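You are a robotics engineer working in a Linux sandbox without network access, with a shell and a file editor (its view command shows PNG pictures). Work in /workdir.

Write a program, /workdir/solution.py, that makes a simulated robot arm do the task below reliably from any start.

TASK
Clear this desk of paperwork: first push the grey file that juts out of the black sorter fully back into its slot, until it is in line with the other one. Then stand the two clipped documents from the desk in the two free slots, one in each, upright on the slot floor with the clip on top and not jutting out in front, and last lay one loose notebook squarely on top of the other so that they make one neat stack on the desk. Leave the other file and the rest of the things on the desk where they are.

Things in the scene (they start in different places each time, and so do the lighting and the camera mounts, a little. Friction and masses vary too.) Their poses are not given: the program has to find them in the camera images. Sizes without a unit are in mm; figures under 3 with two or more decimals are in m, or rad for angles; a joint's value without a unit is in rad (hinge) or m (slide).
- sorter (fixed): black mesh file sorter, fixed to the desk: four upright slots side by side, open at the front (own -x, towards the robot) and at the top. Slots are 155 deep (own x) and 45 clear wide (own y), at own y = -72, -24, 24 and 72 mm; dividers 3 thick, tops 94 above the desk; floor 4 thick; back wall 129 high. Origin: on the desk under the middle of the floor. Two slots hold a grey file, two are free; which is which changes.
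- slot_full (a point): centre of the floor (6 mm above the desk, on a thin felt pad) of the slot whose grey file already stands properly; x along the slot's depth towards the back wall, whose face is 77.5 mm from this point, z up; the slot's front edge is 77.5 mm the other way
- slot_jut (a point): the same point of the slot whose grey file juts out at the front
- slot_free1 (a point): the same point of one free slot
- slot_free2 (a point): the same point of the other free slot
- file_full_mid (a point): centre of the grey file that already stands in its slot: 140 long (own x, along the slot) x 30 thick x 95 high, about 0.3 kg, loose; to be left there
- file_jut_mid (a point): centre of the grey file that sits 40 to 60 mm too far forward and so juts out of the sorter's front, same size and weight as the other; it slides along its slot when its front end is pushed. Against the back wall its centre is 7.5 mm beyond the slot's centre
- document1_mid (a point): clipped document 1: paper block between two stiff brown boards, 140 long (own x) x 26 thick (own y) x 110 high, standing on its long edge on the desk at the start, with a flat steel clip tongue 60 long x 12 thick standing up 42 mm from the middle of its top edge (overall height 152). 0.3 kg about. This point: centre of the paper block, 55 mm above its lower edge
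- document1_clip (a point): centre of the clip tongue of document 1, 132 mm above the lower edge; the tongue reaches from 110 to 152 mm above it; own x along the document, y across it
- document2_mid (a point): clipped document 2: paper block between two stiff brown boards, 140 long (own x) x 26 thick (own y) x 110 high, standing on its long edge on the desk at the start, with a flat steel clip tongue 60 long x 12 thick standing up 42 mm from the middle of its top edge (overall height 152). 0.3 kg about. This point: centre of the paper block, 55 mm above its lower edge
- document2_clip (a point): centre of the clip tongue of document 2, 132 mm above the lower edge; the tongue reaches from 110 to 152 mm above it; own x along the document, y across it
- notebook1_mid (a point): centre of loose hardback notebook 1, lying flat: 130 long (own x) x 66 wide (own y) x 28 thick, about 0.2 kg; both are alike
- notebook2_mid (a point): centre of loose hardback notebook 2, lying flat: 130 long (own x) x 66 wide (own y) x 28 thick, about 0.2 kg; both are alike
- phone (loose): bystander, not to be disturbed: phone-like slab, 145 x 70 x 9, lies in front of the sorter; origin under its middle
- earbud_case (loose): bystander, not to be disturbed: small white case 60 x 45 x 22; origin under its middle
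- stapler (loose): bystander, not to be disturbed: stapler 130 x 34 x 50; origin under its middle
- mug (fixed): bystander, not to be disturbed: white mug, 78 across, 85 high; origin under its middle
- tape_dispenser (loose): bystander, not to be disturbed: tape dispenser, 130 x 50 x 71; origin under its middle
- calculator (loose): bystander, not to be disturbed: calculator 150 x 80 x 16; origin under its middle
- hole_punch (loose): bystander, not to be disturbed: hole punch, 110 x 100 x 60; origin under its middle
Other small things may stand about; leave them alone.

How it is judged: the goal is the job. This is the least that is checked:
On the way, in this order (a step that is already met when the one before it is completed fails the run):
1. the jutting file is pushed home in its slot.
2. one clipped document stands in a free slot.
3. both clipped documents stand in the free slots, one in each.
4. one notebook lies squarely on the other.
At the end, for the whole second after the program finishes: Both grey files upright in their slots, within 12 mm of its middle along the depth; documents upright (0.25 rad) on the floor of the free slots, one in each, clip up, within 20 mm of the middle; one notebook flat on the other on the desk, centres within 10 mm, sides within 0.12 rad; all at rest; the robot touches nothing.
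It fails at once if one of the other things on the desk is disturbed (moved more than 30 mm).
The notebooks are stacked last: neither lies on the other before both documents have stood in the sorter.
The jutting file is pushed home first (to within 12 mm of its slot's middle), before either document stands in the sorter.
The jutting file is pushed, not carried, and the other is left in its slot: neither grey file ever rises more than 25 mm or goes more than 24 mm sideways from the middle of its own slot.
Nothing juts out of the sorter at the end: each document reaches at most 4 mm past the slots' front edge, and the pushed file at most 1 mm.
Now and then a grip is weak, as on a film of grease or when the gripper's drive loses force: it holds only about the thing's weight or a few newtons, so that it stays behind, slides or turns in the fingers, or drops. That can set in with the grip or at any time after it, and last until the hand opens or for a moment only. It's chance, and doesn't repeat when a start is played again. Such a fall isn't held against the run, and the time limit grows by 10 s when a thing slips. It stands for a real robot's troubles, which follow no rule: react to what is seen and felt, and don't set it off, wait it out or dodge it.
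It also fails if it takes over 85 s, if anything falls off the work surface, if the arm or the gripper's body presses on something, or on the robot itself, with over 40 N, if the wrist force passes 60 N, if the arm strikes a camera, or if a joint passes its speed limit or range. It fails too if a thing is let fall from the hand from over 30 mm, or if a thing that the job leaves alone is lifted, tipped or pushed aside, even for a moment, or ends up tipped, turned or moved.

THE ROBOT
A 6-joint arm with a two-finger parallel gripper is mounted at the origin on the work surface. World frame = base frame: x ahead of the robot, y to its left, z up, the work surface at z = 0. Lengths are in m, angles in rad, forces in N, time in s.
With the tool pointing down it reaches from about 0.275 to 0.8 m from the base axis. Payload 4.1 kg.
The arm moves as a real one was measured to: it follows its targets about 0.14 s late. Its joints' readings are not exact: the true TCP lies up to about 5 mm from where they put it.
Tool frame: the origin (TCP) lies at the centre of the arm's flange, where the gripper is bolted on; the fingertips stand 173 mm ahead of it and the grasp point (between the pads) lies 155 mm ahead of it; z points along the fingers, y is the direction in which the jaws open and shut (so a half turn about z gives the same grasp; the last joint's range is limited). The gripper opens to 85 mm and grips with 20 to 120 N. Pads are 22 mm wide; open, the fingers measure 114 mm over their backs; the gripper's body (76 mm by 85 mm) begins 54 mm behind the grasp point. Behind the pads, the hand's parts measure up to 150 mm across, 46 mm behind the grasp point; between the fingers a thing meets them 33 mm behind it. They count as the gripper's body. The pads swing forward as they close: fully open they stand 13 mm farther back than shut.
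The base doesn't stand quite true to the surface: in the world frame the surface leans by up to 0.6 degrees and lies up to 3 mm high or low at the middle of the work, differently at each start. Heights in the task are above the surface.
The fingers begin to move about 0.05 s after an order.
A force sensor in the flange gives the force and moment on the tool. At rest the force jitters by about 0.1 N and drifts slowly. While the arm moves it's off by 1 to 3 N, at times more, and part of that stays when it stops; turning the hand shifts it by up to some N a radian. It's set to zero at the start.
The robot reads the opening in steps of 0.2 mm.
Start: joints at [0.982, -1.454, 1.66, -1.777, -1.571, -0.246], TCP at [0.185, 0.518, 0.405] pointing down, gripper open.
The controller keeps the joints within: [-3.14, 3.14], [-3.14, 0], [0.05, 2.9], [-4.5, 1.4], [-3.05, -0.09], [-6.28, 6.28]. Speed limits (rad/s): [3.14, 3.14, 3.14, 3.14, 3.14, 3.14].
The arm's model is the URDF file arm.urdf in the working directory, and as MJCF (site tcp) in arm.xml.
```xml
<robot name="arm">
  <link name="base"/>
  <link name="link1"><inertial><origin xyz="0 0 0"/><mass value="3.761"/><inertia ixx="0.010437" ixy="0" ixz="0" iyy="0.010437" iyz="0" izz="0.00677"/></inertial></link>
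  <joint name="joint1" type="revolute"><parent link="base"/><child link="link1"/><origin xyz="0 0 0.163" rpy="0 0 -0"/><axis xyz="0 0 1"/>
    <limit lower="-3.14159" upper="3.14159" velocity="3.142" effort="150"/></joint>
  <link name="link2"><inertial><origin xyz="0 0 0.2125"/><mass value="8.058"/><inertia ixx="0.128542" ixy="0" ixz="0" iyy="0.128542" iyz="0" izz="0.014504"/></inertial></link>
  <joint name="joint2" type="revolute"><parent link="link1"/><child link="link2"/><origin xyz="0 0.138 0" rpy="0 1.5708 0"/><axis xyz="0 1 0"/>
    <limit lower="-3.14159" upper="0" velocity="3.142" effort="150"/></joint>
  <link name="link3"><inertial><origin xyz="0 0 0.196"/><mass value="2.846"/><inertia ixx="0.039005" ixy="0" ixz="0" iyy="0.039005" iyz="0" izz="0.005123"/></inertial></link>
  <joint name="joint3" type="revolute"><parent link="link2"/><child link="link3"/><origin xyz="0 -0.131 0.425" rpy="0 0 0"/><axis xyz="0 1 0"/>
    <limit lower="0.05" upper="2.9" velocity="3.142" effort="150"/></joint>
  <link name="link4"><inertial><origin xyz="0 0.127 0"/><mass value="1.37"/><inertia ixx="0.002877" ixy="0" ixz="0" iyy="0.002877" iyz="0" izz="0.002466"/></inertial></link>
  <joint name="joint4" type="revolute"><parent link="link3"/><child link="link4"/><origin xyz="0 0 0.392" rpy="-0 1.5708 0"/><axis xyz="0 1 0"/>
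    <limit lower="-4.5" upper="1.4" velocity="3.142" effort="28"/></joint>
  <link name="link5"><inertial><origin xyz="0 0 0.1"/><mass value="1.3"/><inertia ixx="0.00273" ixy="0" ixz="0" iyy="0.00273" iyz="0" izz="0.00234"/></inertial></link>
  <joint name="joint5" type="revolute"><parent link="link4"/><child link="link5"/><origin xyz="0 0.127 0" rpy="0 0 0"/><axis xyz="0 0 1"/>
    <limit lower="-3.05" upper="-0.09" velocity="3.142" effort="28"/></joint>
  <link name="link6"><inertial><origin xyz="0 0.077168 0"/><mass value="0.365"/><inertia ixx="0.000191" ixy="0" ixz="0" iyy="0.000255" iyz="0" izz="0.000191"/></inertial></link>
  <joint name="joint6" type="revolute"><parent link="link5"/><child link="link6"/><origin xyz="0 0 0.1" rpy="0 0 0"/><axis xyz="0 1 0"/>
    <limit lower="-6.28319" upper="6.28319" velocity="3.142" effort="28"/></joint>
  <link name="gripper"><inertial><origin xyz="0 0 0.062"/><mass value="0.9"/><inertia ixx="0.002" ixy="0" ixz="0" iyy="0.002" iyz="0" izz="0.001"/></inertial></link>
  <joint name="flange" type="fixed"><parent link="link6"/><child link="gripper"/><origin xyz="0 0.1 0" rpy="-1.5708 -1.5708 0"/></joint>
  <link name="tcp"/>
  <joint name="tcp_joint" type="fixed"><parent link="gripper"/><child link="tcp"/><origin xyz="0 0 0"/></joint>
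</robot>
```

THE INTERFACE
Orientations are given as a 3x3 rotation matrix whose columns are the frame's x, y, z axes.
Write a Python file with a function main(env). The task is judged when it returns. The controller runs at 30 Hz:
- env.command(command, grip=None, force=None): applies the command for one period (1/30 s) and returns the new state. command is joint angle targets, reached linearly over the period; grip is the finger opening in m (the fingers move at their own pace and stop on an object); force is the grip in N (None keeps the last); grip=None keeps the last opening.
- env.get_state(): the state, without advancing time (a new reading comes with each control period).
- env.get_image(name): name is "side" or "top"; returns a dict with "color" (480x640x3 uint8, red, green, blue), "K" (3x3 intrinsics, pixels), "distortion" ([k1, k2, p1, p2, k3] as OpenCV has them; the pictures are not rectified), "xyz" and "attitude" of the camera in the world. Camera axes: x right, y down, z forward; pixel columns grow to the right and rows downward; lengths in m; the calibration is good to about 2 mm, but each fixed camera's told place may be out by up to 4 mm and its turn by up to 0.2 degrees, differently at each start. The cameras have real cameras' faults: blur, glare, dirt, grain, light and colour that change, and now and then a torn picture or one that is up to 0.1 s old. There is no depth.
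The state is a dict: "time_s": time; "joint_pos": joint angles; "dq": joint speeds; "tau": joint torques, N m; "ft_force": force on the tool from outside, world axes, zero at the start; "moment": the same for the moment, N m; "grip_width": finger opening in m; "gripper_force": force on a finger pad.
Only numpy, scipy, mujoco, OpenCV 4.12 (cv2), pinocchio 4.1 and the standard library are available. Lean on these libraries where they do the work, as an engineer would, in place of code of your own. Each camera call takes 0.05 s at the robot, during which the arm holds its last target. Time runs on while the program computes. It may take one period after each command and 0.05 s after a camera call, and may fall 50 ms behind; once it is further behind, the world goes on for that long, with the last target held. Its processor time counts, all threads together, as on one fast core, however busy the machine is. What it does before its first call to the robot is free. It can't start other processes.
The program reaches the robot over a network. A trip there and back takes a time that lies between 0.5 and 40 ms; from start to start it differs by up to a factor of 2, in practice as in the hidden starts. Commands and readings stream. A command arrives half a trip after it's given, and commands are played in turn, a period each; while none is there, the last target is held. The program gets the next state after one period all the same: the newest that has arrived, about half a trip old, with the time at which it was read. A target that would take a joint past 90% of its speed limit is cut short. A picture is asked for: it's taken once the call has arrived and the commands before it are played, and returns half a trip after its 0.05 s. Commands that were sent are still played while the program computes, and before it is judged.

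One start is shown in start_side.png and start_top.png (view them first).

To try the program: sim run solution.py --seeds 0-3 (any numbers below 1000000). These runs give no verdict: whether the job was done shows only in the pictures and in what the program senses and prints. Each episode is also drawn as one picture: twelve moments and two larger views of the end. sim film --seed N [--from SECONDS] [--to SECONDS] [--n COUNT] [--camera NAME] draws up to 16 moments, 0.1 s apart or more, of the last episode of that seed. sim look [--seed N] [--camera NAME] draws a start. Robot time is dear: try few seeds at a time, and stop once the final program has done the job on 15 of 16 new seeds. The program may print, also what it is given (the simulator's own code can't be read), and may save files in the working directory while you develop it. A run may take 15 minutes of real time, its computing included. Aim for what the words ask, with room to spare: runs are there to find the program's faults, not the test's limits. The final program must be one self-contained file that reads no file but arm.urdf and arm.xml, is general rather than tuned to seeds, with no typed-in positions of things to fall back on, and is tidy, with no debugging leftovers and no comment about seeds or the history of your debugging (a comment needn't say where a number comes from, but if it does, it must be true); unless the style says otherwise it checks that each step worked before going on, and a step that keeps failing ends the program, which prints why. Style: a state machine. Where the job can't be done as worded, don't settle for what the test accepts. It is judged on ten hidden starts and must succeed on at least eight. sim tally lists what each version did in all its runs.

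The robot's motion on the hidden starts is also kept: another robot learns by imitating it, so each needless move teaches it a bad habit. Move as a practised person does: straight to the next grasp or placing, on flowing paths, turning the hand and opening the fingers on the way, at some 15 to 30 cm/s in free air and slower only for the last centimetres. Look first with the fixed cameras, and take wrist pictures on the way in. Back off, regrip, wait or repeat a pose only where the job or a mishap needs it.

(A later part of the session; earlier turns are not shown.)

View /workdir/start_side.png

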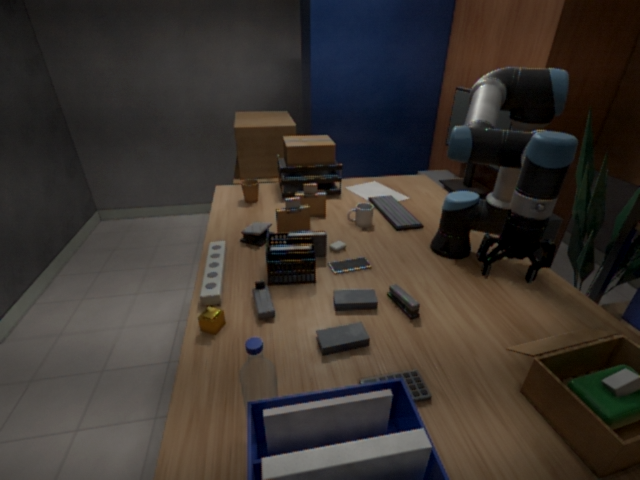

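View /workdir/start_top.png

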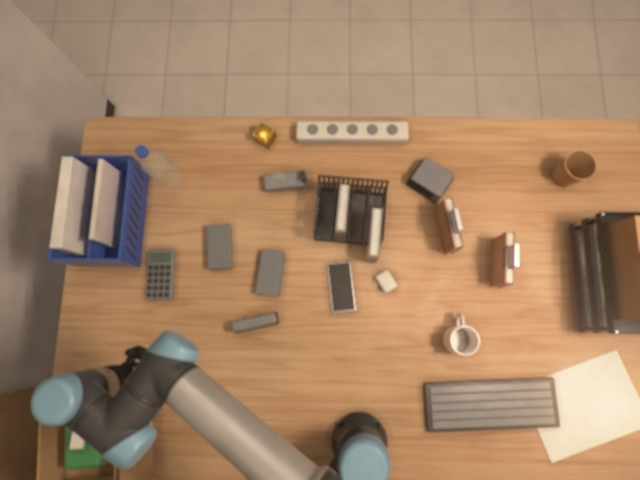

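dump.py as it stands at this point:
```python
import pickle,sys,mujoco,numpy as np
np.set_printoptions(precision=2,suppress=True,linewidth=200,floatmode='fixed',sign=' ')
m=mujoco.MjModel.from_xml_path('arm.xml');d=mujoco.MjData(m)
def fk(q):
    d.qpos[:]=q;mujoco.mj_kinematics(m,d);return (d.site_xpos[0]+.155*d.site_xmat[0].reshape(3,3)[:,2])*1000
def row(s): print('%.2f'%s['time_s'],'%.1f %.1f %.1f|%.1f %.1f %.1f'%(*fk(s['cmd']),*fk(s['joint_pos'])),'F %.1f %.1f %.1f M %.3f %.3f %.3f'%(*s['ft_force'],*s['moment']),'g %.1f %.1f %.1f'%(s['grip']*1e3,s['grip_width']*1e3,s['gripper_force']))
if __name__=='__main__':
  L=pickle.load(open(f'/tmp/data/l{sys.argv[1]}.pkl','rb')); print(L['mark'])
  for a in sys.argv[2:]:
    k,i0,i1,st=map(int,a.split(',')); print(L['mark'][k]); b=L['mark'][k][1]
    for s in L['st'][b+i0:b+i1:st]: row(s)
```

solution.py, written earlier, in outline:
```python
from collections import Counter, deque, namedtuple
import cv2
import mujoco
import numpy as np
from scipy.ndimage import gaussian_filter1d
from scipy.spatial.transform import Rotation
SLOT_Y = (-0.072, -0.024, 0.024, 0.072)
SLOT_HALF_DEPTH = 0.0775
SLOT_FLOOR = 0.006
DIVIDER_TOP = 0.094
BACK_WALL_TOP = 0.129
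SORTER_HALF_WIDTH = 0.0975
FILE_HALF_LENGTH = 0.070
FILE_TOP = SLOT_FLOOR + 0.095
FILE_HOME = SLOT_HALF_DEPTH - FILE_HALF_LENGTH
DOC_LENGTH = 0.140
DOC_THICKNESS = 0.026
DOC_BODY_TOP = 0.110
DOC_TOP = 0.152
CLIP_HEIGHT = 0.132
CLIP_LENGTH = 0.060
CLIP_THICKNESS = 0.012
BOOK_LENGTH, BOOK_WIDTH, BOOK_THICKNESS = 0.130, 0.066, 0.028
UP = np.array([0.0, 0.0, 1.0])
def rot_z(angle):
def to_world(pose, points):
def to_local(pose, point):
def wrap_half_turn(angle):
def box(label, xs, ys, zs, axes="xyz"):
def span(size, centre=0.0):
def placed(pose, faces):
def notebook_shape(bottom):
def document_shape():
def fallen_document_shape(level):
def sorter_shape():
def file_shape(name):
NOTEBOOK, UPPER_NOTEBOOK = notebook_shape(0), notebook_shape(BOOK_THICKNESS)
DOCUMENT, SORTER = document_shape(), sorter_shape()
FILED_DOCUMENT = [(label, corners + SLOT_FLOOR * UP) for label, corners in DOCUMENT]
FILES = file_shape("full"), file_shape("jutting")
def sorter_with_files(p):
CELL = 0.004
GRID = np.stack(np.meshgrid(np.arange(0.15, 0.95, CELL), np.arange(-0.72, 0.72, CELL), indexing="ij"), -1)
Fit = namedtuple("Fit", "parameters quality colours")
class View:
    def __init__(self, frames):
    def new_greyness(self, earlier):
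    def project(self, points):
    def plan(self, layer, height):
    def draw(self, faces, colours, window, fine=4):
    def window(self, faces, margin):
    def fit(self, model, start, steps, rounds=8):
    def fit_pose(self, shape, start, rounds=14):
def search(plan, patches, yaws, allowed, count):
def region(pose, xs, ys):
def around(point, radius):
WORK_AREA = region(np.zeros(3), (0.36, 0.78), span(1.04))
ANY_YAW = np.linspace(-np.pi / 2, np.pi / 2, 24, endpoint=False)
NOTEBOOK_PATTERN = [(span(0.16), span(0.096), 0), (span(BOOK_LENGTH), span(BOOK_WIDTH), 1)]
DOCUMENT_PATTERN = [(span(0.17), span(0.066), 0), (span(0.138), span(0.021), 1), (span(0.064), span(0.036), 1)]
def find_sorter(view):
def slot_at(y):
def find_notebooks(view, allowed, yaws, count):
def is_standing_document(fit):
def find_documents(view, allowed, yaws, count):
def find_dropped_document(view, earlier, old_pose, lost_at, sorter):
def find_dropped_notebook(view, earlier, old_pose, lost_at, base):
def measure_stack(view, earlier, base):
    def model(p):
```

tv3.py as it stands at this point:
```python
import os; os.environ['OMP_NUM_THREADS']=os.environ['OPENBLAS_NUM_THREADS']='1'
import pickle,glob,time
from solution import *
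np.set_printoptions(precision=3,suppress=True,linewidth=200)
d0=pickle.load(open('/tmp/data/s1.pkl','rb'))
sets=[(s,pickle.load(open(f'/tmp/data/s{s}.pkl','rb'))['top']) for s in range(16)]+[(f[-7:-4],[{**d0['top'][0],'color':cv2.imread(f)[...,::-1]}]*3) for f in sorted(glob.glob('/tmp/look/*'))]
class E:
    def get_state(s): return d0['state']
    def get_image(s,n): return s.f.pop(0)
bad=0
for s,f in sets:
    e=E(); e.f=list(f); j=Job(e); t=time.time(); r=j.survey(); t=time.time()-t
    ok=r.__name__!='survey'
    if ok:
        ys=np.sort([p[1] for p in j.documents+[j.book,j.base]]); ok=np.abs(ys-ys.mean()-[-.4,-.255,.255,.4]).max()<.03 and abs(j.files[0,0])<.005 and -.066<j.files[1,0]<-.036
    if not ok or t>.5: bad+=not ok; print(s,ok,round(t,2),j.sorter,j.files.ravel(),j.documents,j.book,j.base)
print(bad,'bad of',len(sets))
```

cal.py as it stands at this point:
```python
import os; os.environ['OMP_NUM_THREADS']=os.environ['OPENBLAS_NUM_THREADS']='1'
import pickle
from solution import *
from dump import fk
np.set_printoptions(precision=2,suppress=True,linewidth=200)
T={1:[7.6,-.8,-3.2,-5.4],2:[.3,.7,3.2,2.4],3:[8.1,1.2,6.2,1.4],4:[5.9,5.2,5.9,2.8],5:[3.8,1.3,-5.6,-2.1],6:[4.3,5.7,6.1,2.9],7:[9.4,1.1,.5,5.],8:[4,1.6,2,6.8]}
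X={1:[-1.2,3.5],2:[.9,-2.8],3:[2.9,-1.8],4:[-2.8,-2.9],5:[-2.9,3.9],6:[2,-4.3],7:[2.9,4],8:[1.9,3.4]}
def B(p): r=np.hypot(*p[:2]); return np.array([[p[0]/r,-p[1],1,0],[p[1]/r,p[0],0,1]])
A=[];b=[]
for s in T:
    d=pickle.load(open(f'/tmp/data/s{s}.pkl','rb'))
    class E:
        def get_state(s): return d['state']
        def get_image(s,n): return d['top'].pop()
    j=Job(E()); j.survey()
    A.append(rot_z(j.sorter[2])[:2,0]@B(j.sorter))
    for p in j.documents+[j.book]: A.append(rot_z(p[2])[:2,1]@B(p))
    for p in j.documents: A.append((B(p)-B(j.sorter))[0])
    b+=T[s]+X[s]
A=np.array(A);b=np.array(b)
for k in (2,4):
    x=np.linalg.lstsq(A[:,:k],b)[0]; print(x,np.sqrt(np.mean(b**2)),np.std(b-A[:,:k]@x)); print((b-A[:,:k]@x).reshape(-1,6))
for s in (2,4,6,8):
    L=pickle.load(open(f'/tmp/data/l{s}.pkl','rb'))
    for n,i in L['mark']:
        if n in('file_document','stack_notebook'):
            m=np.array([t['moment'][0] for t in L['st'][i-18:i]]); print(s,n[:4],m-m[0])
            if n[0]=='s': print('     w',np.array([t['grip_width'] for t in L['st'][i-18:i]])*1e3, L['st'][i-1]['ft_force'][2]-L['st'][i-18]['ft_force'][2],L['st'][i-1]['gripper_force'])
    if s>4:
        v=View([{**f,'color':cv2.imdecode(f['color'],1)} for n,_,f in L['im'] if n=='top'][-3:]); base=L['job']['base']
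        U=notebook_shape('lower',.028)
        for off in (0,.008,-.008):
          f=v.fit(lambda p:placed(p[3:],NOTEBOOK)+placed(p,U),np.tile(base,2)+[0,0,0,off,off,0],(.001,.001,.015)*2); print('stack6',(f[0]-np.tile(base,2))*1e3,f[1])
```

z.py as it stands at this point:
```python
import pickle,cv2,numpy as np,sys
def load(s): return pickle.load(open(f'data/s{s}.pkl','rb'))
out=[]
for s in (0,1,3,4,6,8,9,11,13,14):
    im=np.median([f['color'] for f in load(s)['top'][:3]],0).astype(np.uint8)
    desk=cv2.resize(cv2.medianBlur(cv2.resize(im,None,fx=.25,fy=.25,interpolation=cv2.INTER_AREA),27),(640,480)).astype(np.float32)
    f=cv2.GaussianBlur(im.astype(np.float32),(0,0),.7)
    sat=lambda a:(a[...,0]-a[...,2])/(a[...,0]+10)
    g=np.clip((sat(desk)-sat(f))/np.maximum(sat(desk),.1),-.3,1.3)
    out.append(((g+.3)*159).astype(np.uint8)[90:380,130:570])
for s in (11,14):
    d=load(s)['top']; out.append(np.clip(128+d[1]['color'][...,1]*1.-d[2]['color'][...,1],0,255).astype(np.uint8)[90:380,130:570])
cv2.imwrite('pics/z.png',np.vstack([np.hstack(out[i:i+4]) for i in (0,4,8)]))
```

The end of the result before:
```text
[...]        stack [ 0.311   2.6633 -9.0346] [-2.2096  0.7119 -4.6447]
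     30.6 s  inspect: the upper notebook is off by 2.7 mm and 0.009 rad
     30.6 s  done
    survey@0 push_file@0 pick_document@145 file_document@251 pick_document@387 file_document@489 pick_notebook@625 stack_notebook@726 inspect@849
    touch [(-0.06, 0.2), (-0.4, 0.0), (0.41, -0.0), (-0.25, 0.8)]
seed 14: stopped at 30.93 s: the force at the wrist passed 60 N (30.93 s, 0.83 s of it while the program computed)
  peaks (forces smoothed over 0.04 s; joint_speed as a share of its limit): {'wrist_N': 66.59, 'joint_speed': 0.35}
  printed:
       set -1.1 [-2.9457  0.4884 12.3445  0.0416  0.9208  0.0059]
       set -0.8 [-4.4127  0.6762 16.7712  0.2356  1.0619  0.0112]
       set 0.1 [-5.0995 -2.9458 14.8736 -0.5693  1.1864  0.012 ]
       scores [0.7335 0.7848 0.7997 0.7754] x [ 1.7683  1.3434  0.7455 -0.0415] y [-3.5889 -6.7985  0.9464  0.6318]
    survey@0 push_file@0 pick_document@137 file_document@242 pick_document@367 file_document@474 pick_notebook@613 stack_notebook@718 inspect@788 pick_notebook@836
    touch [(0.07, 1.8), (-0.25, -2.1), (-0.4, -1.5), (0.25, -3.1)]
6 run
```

```bash
cd /workdir; cat > an.py <<'E'
import os; os.environ['OMP_NUM_THREADS']=os.environ['OPENBLAS_NUM_THREADS']='1'
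import pickle
from solution import *
np.set_printoptions(precision=3,suppress=True,linewidth=200)
def load(s):
    L=pickle.load(open(f'/tmp/data/l{s}.pkl','rb'))
    F=[{**f,'color':cv2.imdecode(f['color'],1)} for n,_,f in L['im'] if n=='top']
    return L,F,[View(F[i:i+3]) for i in range(0,len(F),3)]
if __name__=='__main__':
  out=[]
  for s in (9,10,11,12,13,14):
    L,F,V=load(s)
    g=lambda f:f['color'][110:200,230:460,1].astype(np.float32)
    print(s,'shift',np.array([cv2.phaseCorrelate(g(F[0]),g(f),cv2.createHanningWindow((230,90),cv2.CV_32F))[0] for f in F]).T.round(2))
    old=L['touch'][3][0]; base=L['job']['base']
    print(old,base,L['job']['book'])
    clear=~region(base,span(.2),span(.12))
    for layer,al in ((V[1].greyness,around(old,.1)),(V[1].new_greyness(V[0]),around(base,.2))):
        r=search(V[1].plan(layer,.02),NOTEBOOK_PATTERN,ANY_YAW,al&clear,1)[0]; print('  ',r,V[1].fit_pose(NOTEBOOK,r[1])[:2])
    if s in(11,14): out.append(np.hstack([V[1].image[...,::-1],np.dstack([V[1].greyness*160+70]*3),np.dstack([V[1].new_greyness(V[0])*160+70]*3)]))
  cv2.imwrite('pics/z.png',np.vstack(out).clip(0,255).astype(np.uint8))
E
python3 an.py; python3 dump.py 14 9,14,200,1 | tail -12; python3 dump.py 11 12,-3,36,1 | cut -c1-110
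```

View /workdir/pics/z.png

```text
9 shift [[ 0.   -0.06 -0.02  0.11  0.02  0.02]
 [ 0.    0.01  0.06 -0.13 -0.11 -0.16]]
30.52 335.8 327.2 77.6|336.3 328.3 124.6 F 0.4 1.3 1.4 M -0.032 -0.004 0.020 g 85.0 84.9 0.0
30.56 335.8 327.2 70.3|336.3 328.0 115.5 F 0.9 0.4 0.0 M -0.024 -0.005 0.004 g 85.0 84.9 0.0
30.59 335.8 327.2 63.9|336.3 327.8 106.3 F 0.5 -0.3 1.0 M -0.016 -0.019 0.023 g 85.0 84.9 0.0
30.62 335.8 327.2 58.5|336.3 327.7 97.4 F 1.2 0.8 -0.9 M -0.015 -0.017 0.023 g 85.0 84.9 0.0
30.66 335.8 327.2 54.2|336.3 327.6 88.9 F 1.8 0.7 -0.6 M -0.012 -0.005 0.009 g 85.0 84.9 0.0
30.69 335.8 327.2 50.8|336.2 327.5 81.0 F 1.4 0.3 -0.2 M -0.018 0.001 0.009 g 85.0 84.9 0.0
30.73 335.8 327.2 48.4|336.1 327.4 73.8 F 0.1 0.6 -1.6 M -0.014 -0.010 0.023 g 85.0 84.9 0.0
30.76 335.8 327.2 46.5|336.0 327.3 67.5 F 1.5 1.1 -1.6 M -0.009 -0.007 0.012 g 85.0 84.9 0.0
30.79 335.8 327.2 45.1|335.9 327.3 62.1 F 0.9 0.4 -2.0 M -0.012 -0.010 0.019 g 85.0 84.9 0.0
30.82 335.8 327.2 43.7|335.8 327.2 57.5 F -0.1 0.6 -0.8 M -0.011 -0.005 0.011 g 85.0 84.9 0.0
30.86 335.8 327.2 42.4|335.7 327.1 53.8 F -1.1 1.6 -0.3 M -0.011 -0.017 0.027 g 85.0 84.9 0.0
30.89 335.8 327.2 41.1|335.7 327.2 50.9 F -5.9 1.1 42.0 M -1.129 3.368 -0.143 g 85.0 85.2 23.5
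[('survey', 0), ('push_file', 0), ('pick_document', 150), ('file_document', 252), ('pick_document', 367), ('fi
('stack_notebook', 1172)
41.22 462.3 412.4 51.0|462.4 412.6 51.4 F -4.4 1.2 8.0 M -0.289 0.498 0.024 g 0.0 64.7 35.0
41.25 462.3 412.4 51.0|462.5 412.6 51.6 F -4.1 1.2 7.6 M -0.265 0.476 0.023 g 0.0 64.2 42.1
41.28 462.3 412.4 51.0|462.5 412.6 51.6 F -4.4 1.0 8.0 M -0.308 0.539 0.024 g 0.0 64.2 41.9
41.32 462.3 412.4 51.5|462.5 412.6 51.6 F -4.2 1.0 8.4 M -0.293 0.541 0.020 g 0.0 64.2 41.9
41.35 462.3 412.4 52.4|462.5 412.6 51.6 F -4.3 0.9 8.1 M -0.280 0.512 0.018 g 0.0 64.2 42.0
41.38 462.3 412.5 53.9|462.5 412.6 51.7 F -3.3 1.8 5.9 M -0.108 0.263 0.032 g 0.0 64.2 42.5
41.42 462.3 412.5 56.2|462.4 412.6 51.8 F -1.7 2.6 0.7 M 0.110 -0.145 0.032 g 0.0 64.0 43.8
41.45 462.4 412.7 59.4|462.3 412.5 51.9 F -2.0 2.1 -1.7 M -0.018 -0.016 0.029 g 0.0 64.0 44.3
41.48 462.6 413.0 63.1|462.1 412.4 52.6 F -2.4 2.8 -2.7 M -0.019 -0.001 0.029 g 0.0 64.0 44.3
41.52 462.9 413.5 66.6|462.1 412.4 53.9 F -3.0 2.5 -2.3 M -0.021 -0.013 0.028 g 0.0 64.0 44.3
41.55 463.3 414.3 69.1|462.1 412.5 55.8 F -2.9 3.3 -2.7 M -0.031 -0.001 0.031 g 0.0 64.0 44.3
41.58 463.9 415.4 70.4|462.2 412.6 58.3 F -2.7 1.7 -2.8 M -0.037 0.008 0.030 g 0.0 64.0 44.3
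41.62 464.6 416.7 70.8|462.5 413.0 61.1 F -1.8 1.6 -1.3 M -0.048 0.005 0.034 g 0.0 64.0 44.3
41.65 465.1 417.7 70.6|462.8 413.6 63.8 F -2.6 1.6 -1.7 M -0.049 0.009 0.033 g 0.0 64.0 44.2
41.68 465.4 418.1 69.8|463.3 414.3 66.1 F -2.9 1.9 -0.8 M -0.042 0.003 0.032 g 0.0 64.0 44.2
41.72 465.4 418.2 68.6|463.8 415.2 67.7 F -2.3 2.2 -0.7 M -0.007 -0.015 0.028 g 0.0 64.0 44.2
41.75 465.4 418.3 67.3|464.3 416.0 68.7 F -2.5 1.7 -0.3 M 0.019 -0.029 0.029 g 0.0 64.0 44.3
41.78 465.4 418.3 66.0|464.7 416.8 69.1 F -2.1 2.2 -0.7 M 0.030 -0.036 0.022 g 0.0 64.0 44.3
41.82 465.4 418.3 64.7|465.0 417.3 68.9 F -2.4 2.6 -1.2 M 0.023 -0.040 0.026 g 0.0 64.0 44.3
41.85 465.4 418.3 63.3|465.1 417.6 68.3 F -3.1 2.5 -0.9 M 0.020 -0.037 0.027 g 0.0 64.0 44.2
41.88 465.4 418.3 62.0|465.2 417.9 67.5 F -2.8 2.7 -0.9 M 0.006 -0.018 0.038 g 0.0 64.0 44.2
41.92 465.4 418.3 60.7|465.3 418.0 66.4 F -2.7 2.2 -0.4 M 0.004 -0.027 0.027 g 0.0 64.0 44.2
41.95 465.4 418.3 59.3|465.3 418.1 65.2 F -2.5 2.0 -0.9 M 0.002 -0.027 0.033 g 0.0 64.0 44.2
41.98 465.4 418.3 58.0|465.3 418.1 64.0 F -2.6 2.8 -0.9 M -0.016 -0.002 0.032 g 0.0 64.5 23.3
42.02 465.4 418.3 56.8|465.3 418.2 62.7 F -2.8 2.9 -0.8 M -0.006 -0.022 0.030 g 0.0 65.2 13.9
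42.05 465.4 418.3 55.7|465.4 418.2 61.5 F -2.8 3.2 -0.9 M -0.010 -0.020 0.041 g 0.0 65.2 13.1
42.08 465.4 418.3 54.9|465.4 418.2 60.2 F -3.0 3.0 -0.4 M -0.010 -0.029 0.034 g 0.0 65.2 11.8
42.12 465.4 418.3 54.1|465.5 418.3 59.1 F -14.5 -4.8 34.3 M -1.763 2.888 0.011 g 0.0 64.0 37.5
42.15 465.5 418.3 59.1|466.1 418.7 59.4 F -13.5 -3.0 43.8 M -1.794 2.821 0.002 g 0.0 63.7 33.1
42.18 465.5 418.3 59.0|466.6 419.0 59.5 F -16.0 -4.7 52.4 M -2.205 3.414 -0.016 g 0.0 63.5 30.7
42.22 465.5 418.3 58.8|466.7 419.1 59.8 F -12.6 -3.7 42.2 M -1.754 2.680 -0.000 g 0.0 63.2 33.3
42.25 466.7 419.1 59.8|466.6 419.0 60.1 F -8.1 -0.7 30.5 M -0.926 1.421 0.026 g 0.0 63.0 36.3
42.28 466.7 419.1 59.8|466.6 419.0 60.4 F -6.2 0.3 25.4 M -0.554 0.912 0.031 g 85.0 62.7 37.4
42.32 466.7 419.1 59.8|466.6 419.0 60.6 F -6.7 -0.4 22.7 M -0.692 1.138 0.024 g 85.0 62.7 38.2
42.35 466.7 419.1 59.8|466.6 419.0 60.4 F -2.9 1.7 0.0 M -0.055 0.020 0.028 g 85.0 65.0 0.0
42.38 466.7 419.1 59.8|466.4 418.9 59.9 F -2.6 2.4 0.2 M -0.021 0.000 0.027 g 85.0 69.5 0.0
42.42 466.7 419.1 59.8|466.4 418.9 59.7 F -2.3 2.6 0.6 M -0.011 -0.020 0.028 g 85.0 74.2 0.0
42.45 466.7 419.1 59.8|466.5 419.0 59.7 F -2.2 2.5 0.4 M -0.001 -0.022 0.026 g 85.0 78.4 0.0
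42.48 466.7 419.1 60.1|466.5 419.0 59.7 F -2.0 2.4 0.5 M -0.002 -0.027 0.030 g 85.0 82.9 0.0
Traceback (most recent call last):
  File "/workdir/an.py", line 16, in <module>
    print(old,base,L['job']['book'])
                   ~~~~~~~~^^^^^^^^
KeyError: 'book'
```

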